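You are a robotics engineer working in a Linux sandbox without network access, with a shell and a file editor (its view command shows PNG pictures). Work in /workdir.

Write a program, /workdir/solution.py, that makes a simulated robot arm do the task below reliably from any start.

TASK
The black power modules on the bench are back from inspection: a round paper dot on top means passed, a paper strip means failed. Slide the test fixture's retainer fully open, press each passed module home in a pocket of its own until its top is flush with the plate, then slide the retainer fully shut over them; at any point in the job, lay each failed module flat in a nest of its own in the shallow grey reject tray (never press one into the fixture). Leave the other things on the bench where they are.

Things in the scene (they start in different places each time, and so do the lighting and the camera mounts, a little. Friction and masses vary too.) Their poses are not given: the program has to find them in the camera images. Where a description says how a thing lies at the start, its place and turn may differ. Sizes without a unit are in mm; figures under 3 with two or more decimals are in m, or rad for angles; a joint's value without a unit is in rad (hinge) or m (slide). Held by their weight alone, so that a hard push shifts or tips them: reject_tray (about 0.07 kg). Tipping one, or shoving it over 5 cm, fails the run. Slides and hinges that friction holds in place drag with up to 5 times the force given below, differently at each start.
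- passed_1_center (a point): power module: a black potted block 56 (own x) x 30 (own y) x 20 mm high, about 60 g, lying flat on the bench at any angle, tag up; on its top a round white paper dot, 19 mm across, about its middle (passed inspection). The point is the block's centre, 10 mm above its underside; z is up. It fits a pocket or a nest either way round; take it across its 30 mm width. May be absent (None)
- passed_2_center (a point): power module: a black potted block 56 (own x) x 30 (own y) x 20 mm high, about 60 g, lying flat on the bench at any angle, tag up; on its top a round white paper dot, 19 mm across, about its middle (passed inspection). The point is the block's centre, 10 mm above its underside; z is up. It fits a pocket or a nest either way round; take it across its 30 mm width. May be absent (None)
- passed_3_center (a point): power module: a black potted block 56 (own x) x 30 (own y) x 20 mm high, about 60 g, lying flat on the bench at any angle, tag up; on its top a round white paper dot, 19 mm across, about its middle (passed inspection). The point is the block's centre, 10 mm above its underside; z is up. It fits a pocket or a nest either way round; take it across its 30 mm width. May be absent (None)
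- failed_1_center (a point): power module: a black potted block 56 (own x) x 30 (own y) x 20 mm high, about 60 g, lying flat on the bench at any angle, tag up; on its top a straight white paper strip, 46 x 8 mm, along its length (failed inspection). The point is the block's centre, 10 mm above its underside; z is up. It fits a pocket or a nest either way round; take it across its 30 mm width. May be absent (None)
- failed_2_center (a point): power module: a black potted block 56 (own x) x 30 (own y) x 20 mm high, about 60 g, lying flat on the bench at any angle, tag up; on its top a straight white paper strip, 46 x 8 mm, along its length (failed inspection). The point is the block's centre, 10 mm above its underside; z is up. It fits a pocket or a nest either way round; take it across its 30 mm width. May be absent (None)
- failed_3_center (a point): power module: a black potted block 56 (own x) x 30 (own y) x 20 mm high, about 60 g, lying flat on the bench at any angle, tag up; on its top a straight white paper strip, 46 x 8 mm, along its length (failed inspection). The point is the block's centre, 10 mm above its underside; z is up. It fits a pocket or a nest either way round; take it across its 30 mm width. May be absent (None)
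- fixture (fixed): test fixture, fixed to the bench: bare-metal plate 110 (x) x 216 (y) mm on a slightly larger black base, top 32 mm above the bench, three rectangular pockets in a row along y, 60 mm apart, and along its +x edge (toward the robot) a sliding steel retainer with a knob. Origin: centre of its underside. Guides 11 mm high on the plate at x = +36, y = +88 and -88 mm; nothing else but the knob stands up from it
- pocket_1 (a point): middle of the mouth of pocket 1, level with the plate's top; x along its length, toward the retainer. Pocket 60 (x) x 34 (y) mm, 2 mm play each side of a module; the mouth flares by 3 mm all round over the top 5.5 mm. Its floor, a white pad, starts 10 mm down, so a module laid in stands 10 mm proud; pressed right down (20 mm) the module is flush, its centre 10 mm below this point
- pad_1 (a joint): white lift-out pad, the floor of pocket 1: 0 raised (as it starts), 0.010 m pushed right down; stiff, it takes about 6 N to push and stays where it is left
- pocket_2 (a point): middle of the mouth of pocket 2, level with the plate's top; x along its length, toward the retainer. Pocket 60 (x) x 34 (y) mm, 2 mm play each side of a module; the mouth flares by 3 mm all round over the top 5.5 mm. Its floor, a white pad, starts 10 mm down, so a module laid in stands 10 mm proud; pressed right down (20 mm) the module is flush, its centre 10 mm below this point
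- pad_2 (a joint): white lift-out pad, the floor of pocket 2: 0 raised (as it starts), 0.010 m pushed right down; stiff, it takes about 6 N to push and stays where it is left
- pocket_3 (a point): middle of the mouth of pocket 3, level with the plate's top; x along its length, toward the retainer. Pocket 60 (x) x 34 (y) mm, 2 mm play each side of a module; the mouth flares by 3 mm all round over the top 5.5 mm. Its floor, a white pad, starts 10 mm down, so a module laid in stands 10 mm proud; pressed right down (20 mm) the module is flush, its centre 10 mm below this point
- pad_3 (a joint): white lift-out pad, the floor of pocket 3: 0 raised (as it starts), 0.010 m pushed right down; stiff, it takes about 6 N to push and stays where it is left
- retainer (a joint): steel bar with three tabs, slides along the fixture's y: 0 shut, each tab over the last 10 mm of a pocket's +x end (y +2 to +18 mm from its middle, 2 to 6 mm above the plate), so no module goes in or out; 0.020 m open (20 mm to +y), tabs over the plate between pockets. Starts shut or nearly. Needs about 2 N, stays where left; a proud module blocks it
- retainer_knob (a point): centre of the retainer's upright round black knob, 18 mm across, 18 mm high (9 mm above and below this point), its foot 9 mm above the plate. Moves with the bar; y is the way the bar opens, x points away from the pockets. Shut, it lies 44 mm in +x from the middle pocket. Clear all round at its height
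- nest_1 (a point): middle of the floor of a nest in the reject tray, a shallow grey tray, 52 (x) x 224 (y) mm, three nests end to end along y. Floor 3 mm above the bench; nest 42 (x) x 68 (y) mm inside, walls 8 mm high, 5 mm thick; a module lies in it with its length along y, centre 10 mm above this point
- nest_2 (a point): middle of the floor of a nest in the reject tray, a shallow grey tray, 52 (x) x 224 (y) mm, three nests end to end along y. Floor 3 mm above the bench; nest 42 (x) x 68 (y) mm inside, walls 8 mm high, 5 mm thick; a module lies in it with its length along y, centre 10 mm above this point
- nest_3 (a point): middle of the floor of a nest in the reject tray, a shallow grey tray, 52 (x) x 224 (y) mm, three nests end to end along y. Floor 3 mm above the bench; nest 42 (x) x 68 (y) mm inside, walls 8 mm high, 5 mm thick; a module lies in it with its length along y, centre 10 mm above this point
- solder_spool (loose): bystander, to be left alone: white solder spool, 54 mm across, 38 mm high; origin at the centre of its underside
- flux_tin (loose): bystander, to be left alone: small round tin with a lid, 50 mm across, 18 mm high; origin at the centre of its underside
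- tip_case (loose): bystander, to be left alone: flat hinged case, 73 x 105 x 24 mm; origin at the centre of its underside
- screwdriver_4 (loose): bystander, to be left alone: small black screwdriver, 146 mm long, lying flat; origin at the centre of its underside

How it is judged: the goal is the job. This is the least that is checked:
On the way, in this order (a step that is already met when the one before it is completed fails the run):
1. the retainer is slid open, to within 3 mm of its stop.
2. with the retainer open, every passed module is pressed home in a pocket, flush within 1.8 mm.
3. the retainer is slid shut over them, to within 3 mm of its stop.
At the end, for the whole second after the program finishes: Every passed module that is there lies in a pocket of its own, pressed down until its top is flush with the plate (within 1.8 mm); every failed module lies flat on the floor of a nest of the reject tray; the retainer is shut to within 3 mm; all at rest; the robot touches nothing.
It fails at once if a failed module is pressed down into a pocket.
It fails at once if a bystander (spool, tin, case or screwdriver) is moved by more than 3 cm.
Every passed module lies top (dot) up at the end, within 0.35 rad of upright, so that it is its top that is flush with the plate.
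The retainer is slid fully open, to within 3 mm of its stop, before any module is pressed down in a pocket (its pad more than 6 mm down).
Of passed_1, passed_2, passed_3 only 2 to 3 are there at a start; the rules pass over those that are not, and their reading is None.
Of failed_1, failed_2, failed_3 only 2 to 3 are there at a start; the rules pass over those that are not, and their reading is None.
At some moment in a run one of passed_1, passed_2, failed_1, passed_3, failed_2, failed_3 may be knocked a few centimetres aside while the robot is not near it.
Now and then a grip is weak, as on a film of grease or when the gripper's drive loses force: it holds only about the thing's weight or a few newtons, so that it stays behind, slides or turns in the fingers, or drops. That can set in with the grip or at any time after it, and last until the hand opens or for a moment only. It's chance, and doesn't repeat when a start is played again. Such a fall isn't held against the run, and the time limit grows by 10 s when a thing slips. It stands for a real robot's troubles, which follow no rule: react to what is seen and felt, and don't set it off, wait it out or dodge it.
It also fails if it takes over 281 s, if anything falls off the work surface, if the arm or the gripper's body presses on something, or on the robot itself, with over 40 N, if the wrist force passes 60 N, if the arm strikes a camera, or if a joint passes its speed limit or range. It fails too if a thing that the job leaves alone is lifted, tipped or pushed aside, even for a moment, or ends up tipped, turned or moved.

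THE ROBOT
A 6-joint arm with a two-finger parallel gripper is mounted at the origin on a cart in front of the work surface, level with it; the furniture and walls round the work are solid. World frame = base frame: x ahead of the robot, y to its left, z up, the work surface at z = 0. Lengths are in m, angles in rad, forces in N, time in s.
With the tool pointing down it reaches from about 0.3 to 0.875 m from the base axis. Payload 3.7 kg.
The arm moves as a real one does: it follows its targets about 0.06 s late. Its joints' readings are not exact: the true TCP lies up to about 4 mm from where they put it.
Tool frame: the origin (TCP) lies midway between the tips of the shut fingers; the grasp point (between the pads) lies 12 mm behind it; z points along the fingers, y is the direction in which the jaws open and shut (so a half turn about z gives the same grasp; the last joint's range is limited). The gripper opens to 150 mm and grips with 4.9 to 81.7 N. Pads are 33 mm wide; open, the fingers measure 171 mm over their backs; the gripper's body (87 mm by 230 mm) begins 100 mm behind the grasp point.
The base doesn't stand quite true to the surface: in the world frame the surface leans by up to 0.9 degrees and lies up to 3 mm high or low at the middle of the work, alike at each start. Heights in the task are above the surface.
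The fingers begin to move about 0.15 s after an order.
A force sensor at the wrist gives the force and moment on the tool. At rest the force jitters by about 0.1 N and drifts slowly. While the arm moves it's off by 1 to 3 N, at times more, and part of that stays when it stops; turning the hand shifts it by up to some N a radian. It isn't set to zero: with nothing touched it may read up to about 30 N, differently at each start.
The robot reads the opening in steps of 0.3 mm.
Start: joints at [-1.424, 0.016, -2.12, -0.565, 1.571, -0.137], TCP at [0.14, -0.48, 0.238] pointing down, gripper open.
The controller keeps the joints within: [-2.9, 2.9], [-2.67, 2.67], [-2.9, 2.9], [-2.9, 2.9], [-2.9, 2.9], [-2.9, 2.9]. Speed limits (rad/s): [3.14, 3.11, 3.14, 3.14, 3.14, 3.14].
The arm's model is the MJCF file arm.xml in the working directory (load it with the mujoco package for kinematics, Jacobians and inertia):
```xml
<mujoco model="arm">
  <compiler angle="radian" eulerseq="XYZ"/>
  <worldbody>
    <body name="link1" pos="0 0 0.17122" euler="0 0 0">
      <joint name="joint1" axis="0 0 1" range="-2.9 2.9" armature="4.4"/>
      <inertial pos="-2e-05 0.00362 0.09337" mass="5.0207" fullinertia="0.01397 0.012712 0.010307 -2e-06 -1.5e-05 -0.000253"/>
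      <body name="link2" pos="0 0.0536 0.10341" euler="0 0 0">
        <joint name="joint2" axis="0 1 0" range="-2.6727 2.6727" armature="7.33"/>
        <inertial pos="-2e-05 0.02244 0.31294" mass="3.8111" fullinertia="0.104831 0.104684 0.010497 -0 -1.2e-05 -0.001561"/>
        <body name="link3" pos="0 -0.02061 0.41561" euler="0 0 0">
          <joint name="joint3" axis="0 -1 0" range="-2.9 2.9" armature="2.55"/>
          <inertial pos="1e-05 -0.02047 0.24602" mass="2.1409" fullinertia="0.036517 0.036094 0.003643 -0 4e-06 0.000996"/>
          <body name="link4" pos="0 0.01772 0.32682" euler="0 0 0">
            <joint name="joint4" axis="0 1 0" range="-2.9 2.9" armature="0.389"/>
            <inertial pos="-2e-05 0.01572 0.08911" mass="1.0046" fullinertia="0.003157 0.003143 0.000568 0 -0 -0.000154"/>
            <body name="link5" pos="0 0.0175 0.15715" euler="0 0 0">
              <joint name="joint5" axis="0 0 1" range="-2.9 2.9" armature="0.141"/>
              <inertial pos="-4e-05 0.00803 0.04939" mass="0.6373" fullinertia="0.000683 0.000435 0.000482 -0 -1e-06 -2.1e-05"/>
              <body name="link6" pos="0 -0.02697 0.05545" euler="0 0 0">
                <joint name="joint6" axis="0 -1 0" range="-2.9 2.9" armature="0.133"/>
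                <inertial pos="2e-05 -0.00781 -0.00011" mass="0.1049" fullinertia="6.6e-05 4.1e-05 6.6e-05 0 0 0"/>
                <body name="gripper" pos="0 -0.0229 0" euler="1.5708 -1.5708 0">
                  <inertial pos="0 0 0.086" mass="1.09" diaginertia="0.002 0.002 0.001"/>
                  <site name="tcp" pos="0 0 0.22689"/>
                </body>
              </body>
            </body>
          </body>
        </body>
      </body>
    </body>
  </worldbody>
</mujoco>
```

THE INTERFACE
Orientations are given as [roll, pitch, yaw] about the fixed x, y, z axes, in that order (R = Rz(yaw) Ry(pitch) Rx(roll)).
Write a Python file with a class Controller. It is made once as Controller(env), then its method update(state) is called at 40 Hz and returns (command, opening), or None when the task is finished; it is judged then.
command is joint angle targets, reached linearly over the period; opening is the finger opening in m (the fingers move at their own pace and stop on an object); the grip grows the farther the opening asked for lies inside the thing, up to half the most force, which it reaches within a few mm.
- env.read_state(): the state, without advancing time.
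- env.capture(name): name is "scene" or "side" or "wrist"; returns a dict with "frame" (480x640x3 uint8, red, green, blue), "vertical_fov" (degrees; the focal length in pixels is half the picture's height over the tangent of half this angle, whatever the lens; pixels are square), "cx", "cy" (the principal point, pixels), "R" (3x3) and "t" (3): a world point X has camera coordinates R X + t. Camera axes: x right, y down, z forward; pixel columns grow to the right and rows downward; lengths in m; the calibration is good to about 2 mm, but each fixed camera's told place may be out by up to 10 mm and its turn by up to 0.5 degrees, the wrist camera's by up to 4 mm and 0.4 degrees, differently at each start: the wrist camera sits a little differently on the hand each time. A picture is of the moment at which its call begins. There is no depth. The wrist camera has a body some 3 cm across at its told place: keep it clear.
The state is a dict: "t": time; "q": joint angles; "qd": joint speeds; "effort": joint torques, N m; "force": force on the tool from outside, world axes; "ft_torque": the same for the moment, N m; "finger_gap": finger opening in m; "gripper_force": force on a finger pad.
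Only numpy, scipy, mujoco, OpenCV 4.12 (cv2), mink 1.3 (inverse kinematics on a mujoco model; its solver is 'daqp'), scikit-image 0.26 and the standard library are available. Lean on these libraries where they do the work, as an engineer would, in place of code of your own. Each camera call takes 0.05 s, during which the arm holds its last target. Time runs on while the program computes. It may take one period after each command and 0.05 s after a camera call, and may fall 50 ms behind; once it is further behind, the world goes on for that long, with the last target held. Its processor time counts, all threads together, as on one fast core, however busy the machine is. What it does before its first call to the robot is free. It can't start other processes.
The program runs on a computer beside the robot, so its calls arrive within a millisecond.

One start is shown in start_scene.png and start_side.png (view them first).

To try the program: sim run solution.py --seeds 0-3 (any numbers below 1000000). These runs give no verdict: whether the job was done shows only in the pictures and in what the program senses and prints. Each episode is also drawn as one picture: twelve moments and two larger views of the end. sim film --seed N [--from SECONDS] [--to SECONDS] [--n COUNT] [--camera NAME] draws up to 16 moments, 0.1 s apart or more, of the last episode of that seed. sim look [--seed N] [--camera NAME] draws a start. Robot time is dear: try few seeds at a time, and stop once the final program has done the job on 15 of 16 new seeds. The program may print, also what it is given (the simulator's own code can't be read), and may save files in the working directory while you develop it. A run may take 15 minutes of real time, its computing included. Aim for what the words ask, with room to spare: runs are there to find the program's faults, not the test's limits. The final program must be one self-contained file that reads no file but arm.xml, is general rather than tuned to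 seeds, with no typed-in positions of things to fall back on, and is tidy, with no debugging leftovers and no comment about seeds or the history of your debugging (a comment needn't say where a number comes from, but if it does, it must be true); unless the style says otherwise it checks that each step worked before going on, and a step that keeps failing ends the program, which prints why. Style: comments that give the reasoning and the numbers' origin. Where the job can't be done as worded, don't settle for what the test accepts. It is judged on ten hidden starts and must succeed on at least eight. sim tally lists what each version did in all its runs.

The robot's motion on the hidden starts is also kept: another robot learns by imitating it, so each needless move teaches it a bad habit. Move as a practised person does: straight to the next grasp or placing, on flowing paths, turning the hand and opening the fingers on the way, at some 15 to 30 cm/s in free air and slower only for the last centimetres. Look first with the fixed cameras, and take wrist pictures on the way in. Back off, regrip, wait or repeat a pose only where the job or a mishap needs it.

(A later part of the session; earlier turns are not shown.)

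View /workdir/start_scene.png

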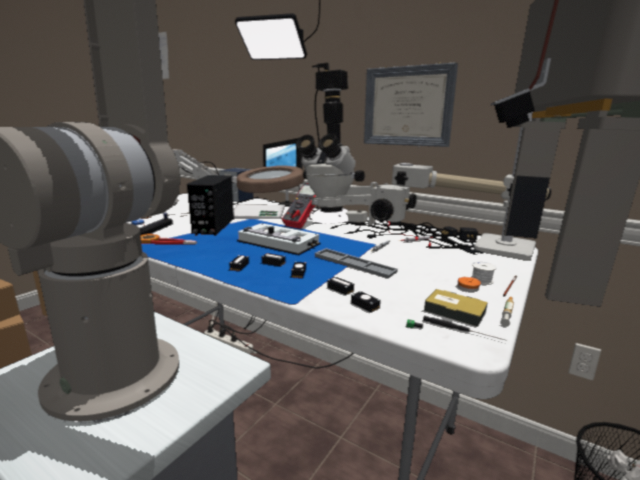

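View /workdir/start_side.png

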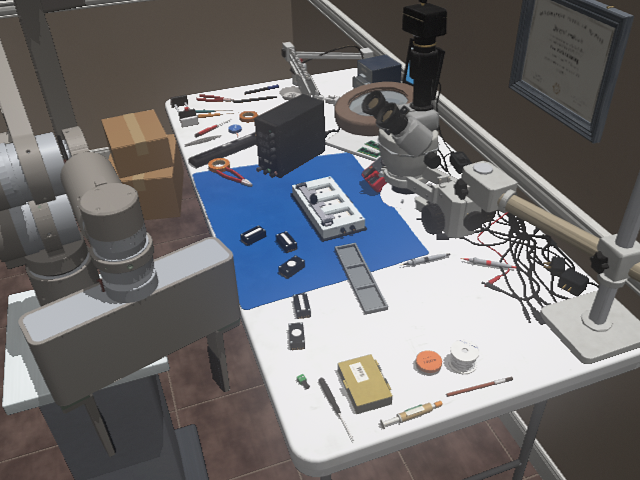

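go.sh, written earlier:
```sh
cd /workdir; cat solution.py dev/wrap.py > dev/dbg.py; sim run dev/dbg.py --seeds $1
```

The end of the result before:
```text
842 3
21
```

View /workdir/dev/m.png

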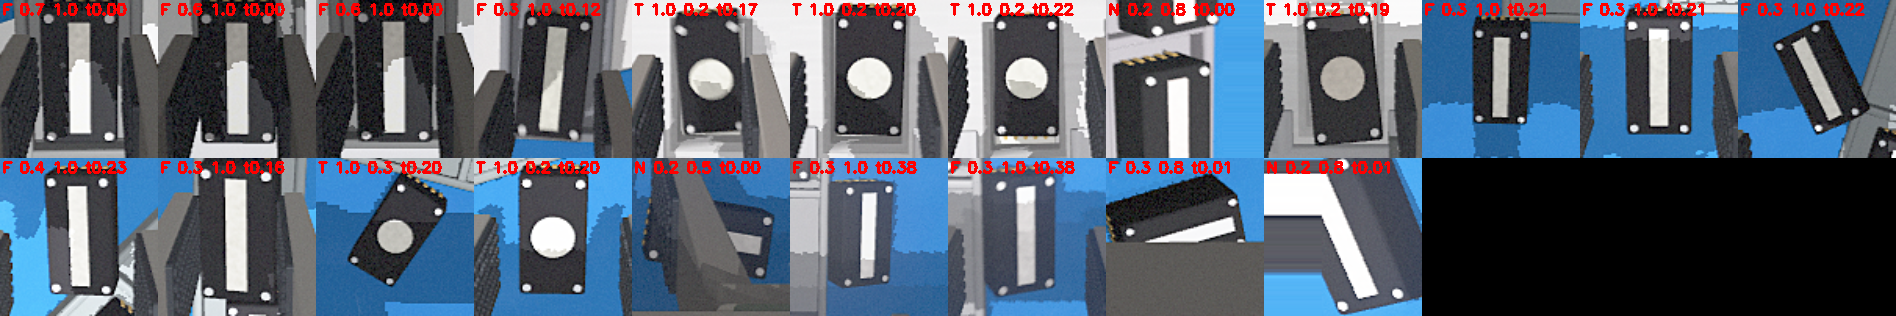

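```bash
cd /workdir; cat > dev/t7.py <<'E'
import pickle,glob,numpy as np,os
for f in sorted(glob.glob('dev/run_*.pkl'),key=os.path.getmtime):
    G=np.array(pickle.load(open(f,'rb'))['log']); g=G[:,9]*1e3
    held=((abs(g-29.6)<1)|(abs(g-55.6)<1.2))&(G[:,10]>.05)&(G[:,10]<35)&(np.abs(G[:,6:8]).max(1)<50)
    idx=np.nonzero(held)[0]
    print(f[8:-4],['%.1f-%.1f F%.1f'%(G[s[0],0],G[s[-1],0],np.median(G[s,10])) for s in np.split(idx,np.nonzero(np.diff(idx)>3)[0]+1) if len(s)>3 and 5.8<G[s[0],0]<G[-1,0]-2.5],end='; ')
E
python dev/t7.py; echo; for s in 14 16-17 20; do bash dev/go.sh $s; done
```

```text
62441 []; 20990 []; 60934 []; 38608 []; 43018 ['6.2-6.5 F2.5', '39.4-40.8 F2.7']; 15945 []; 18245 ['16.7-18.7 F16.2', '23.4-25.4 F28.3']; 75812 ['7.0-9.4 F10.2', '20.3-22.0 F13.2', '26.8-29.2 F8.0']; 91920 ['12.3-13.7 F6.8', '31.6-33.5 F13.0']; 42958 []; 51792 []; 67450 ['20.2-21.0 F13.9', '24.0-24.8 F19.7']; 40503 []; 83428 []; 90251 []; 88867 ['21.8-23.5 F17.6']; 66952 []; 32659 []; 4075 []; 2610 []; 39023 []; 14745 ['16.3-17.9 F26.7', '21.6-23.3 F6.1']; 15317 []; 23654 []; 62910 []; 
seed 14: ran (44.91 s, 0.08 s of it while the program computed)
  peaks (forces smoothed over 0.04 s; joint_speed as a share of its limit): {'wrist_N': 29.63, 'joint_speed': 0.69}
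     2.33 tray [11.  8.  0.] 0.31
     2.33 find_fixture_close_up True [ 584.  -139.7   -2.7] -3.009 side [ 4.   4.3 -2.7] mount [ 0.4 -1.3  1.6] tray [659.  163.3  -2.7]
     4.21 drive_home True err 0.4 F 12.5
     4.31 choose F[452.9 182.9  16.9] y-0.93 t0.00 ends 1 lean 0.45 ahead 9 open 74 yaws 0.64 0.15 slot 1 (5 loose)
     7.48 brake DROP [519.9 186.4  44.5]
     7.48 search Fc[475.9 168.1  15.4] y-1.08 t0.00
     7.48 put_one_away MISHAP
     7.48 choose Fc[475.9 168.1  15.4] y-1.08 t0.00 ends 1 lean 0.45 ahead 9 open 74 yaws 0.49 0.15 slot 1 (5 loose)
     9.88 tray [9. 7. 0.] 0.28
    10.63 push True short 5.0 F [-1.7 -0.1  7.8]
    10.86 choose P[391.3 316.2  16.3] y-0.74 t0.00 ends 0 lean 0.00 ahead 0 open 48 yaws -0.74 0.13 slot 0 (4 loose)
    17.93 drive_home True err -0.1 F 21.8
    17.93 choose P[ 432.6 -115.5   16.3] y0.50 t0.00 ends 0 lean 0.00 ahead 0 open 48 yaws 0.50 0.13 slot 1 (3 loose)
    23.21 drive_home True err -0.6 F 24.4
    23.21 choose Pc[ 466.5 -208.3   16.3] y0.47 t0.00 ends 0 lean 0.00 ahead 0 open 48 yaws 0.47 0.13 slot 2 (2 loose)
    25.98 search Pc[ 467.7 -208.8   15.6] y0.47 t0.00
    25.98 put_one_away MISHAP
    25.98 choose Pc[ 467.7 -208.8   15.6] y0.47 t0.00 ends 0 lean 0.00 ahead 0 open 48 yaws 0.47 0.13 slot 2 (2 loose)
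    30.81 drive_home True err -0.8 F 26.3
    30.81 choose Fc[447.4  50.8  15.9] y1.51 t0.00 ends 0 lean 0.00 ahead 0 open 48 yaws 1.51 1.57 slot [520.   50.   15.7] (1 loose)
    34.61 push True short 5.6 F [-7.1  0.4 20.5]
    34.81 choose Fc[520.3  50.2  16.5] y-1.57 t0.00 ends 1 lean 0.45 ahead 9 open 74 yaws 0.00 0.13 slot 2 (1 loose)
    38.21 tray [-2.  2.  0.] 0.19
    39.01 push True short 3.3 F [-3.3 -1.9  8.2]
    42.98 drive_home True err 0.2 F 12.2
    43.51 END 62910 {True: {0, 1, 2}, False: {1, 2}} []
1 run
seed 16: ran (40.13 s, 0.08 s of it while the program computed)
  peaks (forces smoothed over 0.04 s; joint_speed as a share of its limit): {'wrist_N': 13.23, 'joint_speed': 0.37}
     2.33 tray [11.  7.  0.] 0.47
     2.33 find_fixture_close_up True [ 582.2 -164.2   -2.9] 3.068 side [-6.8  0.8 -2.9] mount [0.8 0.  3. ] tray [608.2 121.8  -3.8]
     4.21 drive_home True err -0.0 F 10.7
     4.31 choose F[433.5 -10.4  16.4] y0.42 t0.00 ends 0 lean -0.33 ahead -6 open 48 yaws 0.42 1.73 slot 2 (4 loose)
     7.71 tray [-6. 10.  0.] 0.17
     8.31 push True short 10.2 F [-1.5 -1.3  7.4]
     8.53 tray [0. 1. 0.] 0.15
     9.08 push True short 10.5 F [ 0.5 -0.2  7.5]
     9.31 tray [-2.  0.  0.] 0.14
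     9.83 push True short 10.8 F [-0.2 -0.4  6.8]
    10.03 module_near [ 0.5 -1.8 -3.4] 0.13
    10.03 put_one_away MISHAP
    10.03 choose Fc[586.7 204.8  21.4] y-1.39 t0.13 ends 0 lean -0.45 ahead 1 open 48 yaws 1.75 1.76 slot 2 (4 loose)
    11.76 tray [2. 0. 0.] 0.18
    12.28 push True short 11.1 F [-1.7 -1.5  6.9]
    12.51 tray [-3.  0.  0.] 0.13
    12.98 push True short 11.6 F [-0.8  0.2  6.4]
    13.21 tray [1. 0. 0.] 0.12
    13.71 push True short 11.4 F [-1.2 -0.6  6.8]
    13.93 module_near [ 0.7 -2.2 -4. ] 0.14
    13.93 put_one_away MISHAP
    13.93 choose Fc[586.9 204.3  20.6] y-1.38 t0.14 ends 0 lean -0.45 ahead 1 open 48 yaws 1.77 1.76 slot 2 (4 loose)
    15.91 tray [1. 0. 0.] 0.17
    16.43 push True short 10.9 F [-1.  -2.2  6.5]
    16.66 tray [-1.  0.  0.] 0.13
    17.16 push True short 11.2 F [-1.5 -0.4  6.8]
    17.38 tray [0. 0. 0.] 0.13
    17.86 push True short 11.5 F [-1.2 -0.5  6.2]
    18.06 module_near [ 0.5 -2.3 -3.9] 0.13
    18.06 put_one_away MISHAP
    18.06 choose Fc[586.7 204.2  20.4] y-1.38 t0.13 ends 0 lean -0.45 ahead -9 open 48 yaws 1.76 1.76 slot 2 (4 loose)
    20.03 tray [-2. -1.  0.] 0.18
    20.58 push True short 10.8 F [-0.5 -2.4  6.2]
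    20.81 tray [4. 1. 0.] 0.15
    21.36 push True short 11.0 F [-1.2 -1.   6.8]
    21.58 tray [-2. -1.  0.] 0.16
    22.08 push True short 11.7 F [-0.3 -2.1  7.1]
    22.28 module_near NONE
    22.28 put_one_away MISHAP
    22.28 choose Fc[586.1 205.5  24.5] y-1.38 t0.00 ends 0 lean -0.33 ahead -6 open 48 yaws 1.76 1.76 slot 2 (4 loose)
    23.06 put_one_away MISHAP
    23.06 choose Fc[586.9 202.3  18.5] y-1.38 t0.12 ends 0 lean -0.45 ahead -9 open 48 yaws 1.76 1.76 slot 2 (4 loose)
    24.56 tray [0. 0. 0.] 0.18
    25.11 push True short 10.5 F [-0.9 -2.4  6.7]
    25.33 tray [4. 1. 0.] 0.14
    25.88 push True short 11.1 F [-0.  -1.3  7.7]
    26.11 tray [-4.  0.  0.] 0.16
    26.58 push True short 11.9 F [-0.5 -0.5  6.1]
    26.78 module_near NONE
    26.78 put_one_away MISHAP
    26.78 choose Fc[586.1 206.5  24.8] y-1.38 t0.00 ends 0 lean -0.33 ahead -6 open 48 yaws 1.76 1.76 slot 2 (4 loose)
    27.58 put_one_away MISHAP
    27.58 choose Fc[587.6 201.8  16.8] y-1.39 t0.11 ends 0 lean -0.45 ahead 1 open 48 yaws 1.76 1.76 slot 2 (4 loose)
    29.11 tray [ 2. -1.  0.] 0.17
    29.66 push True short 10.4 F [-2.1 -1.5  7.8]
    29.88 tray [-3.  0.  0.] 0.13
    30.38 push True short 11.5 F [-1.8 -2.1  7.5]
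    30.61 tray [1. 1. 0.] 0.13
    31.03 push True short 11.9 F [0.3 2.  6.1]
    31.23 module_near NONE
    31.23 put_one_away MISHAP
    31.23 choose Fc[586.1 206.5  24.4] y-1.38 t0.00 ends 0 lean -0.33 ahead -6 open 48 yaws 1.76 1.76 slot 2 (4 loose)
    32.01 put_one_away MISHAP
    32.01 choose Fc[586.6 204.6  20.5] y-1.38 t0.13 ends 0 lean -0.45 ahead -9 open 48 yaws 1.76 1.76 slot 2 (4 loose)
    33.53 tray [ 0. -1.  0.] 0.18
    34.63 module_near [ 1.6 -0.   7. ] 0.14
    34.63 put_one_away MISHAP
    34.63 choose Fc[587.7 205.5  21.2] y-1.39 t0.14 ends 0 lean -0.45 ahead 1 open 48 yaws 1.75 1.76 slot 2 (4 loose)
    36.58 tray [3. 1. 0.] 0.18
    37.16 push True short 10.4 F [-2.3 -2.4 10.4]
    37.38 tray [0. 1. 0.] 0.14
    37.86 push True short 11.5 F [-2.5 -0.9  7.2]
    38.08 tray [0. 0. 0.] 0.12
    38.48 push True short 12.4 F [-3.6 -1.9  8.2]
    38.68 module_near NONE
    38.68 put_one_away MISHAP
    Stopping: the modules keep slipping or will not go into their places.
    38.68 END 83428 {True: set(), False: set()} ['Pc[ 467.9 -125.3   16.3] y-1.12 t0.01', 'Pc[453.2  78.7  15. ] y-1.17 t0.01', 'F[429.5 216.7  15.7] y0.62 t0.00', 'Fc[589.1 207.5  24.8] y-1
seed 17: ran (35.84 s, 0.09 s of it while the program computed)
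  peaks (forces smoothed over 0.04 s; joint_speed as a share of its limit): {'wrist_N': 26.38, 'joint_speed': 0.72}
     3.29 tray [-10.   0.   0.] 0.48
     3.29 find_fixture_close_up True [578.8 212.1  -5.7] 3.074 side [10.8 11.1 -5.7] mount [-3.6  0.1  3.3] tray [ 568.8 -135.9   -3. ]
     5.34 drive_home True err -0.4 F 16.0
     5.44 choose F[430.5 283.6  16.2] y-0.99 t0.00 ends 0 lean 0.00 ahead 0 open 48 yaws -0.99 -1.57 slot 2 (5 loose)
     9.09 tray [8. 1. 0.] 0.56
     9.87 push True short 4.2 F [-7.   2.9 19.1]
    10.07 choose Fc[458.5 -14.5  16.6] y-0.53 t0.00 ends 0 lean 0.00 ahead 0 open 48 yaws -0.53 -1.52 slot 1 (4 loose)
    13.64 push True short 4.9 F [-5.8  0.6 12.2]
    13.84 choose Pc[ 455.6 -212.6   17.4] y1.43 t0.01 ends 0 lean 0.00 ahead 0 open 48 yaws -1.71 -0.07 slot 2 (3 loose)
    19.62 drive_home True err -0.6 F 15.1
    19.62 choose Pc[444.4 183.1  15.2] y0.04 t0.00 ends 0 lean 0.17 ahead 3 open 48 yaws 0.04 -0.07 slot 1 (2 loose)
    24.77 drive_home True err -0.0 F 16.0
    24.77 choose P[418.5  95.2  15.6] y-1.14 t0.00 ends 0 lean 0.17 ahead 3 open 48 yaws 2.00 3.07 slot 0 (1 loose)
    30.97 drive_home True err 0.5 F 23.4
    33.92 drive_home True err -0.2 F 14.8
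    34.44 END 88867 {True: {0, 1, 2}, False: {1, 2}} []
2 run
seed 20: ran (29.04 s, 0.09 s of it while the program computed)
  peaks (forces smoothed over 0.04 s; joint_speed as a share of its limit): {'wrist_N': 31.82, 'joint_speed': 0.59}
     2.37 tray [13.  7.  0.] 0.32
     2.37 find_fixture_close_up True [ 553.8 -103.6   -3.2] 3.141 side [-2.2  7.4 -3.2] mount [-1.3 -0.7  2.5] tray [538.8 196.4  -3.2]
     4.47 drive_home True err 0.5 F 14.6
     4.57 choose Fc[421.9  11.5  16.3] y-0.87 t0.00 ends 0 lean 0.00 ahead 0 open 48 yaws -0.87 -1.27 slot 1 (4 loose)
     7.69 tray [ 9. 15.  0.] 0.31
     8.82 choose F[443.8 180.6  16.3] y1.31 t0.00 ends 0 lean 0.00 ahead 0 open 48 yaws -1.83 -1.31 slot 0 (3 loose)
    11.39 tray [2. 0. 0.] 0.13
    12.24 push True short 2.3 F [-6.   1.3 14.3]
    12.44 choose Pc[485.2  77.7  15.7] y0.94 t0.00 ends 0 lean 0.00 ahead 0 open 48 yaws -2.20 -3.14 slot 2 (2 loose)
    17.84 drive_home True err -0.8 F 22.4
    17.84 choose Pc[ 426.4 -180.2   15.3] y0.49 t0.00 ends 0 lean 0.00 ahead 0 open 48 yaws -2.65 0.00 slot 0 (1 loose)
    22.19 push True short 6.5 F [-8.2 -0.2  9.8]
    24.57 drive_home True err -0.5 F 17.7
    27.12 drive_home True err 0.1 F 14.8
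    27.64 END 32659 {True: {0, 2}, False: {0, 1}} []
1 run
```

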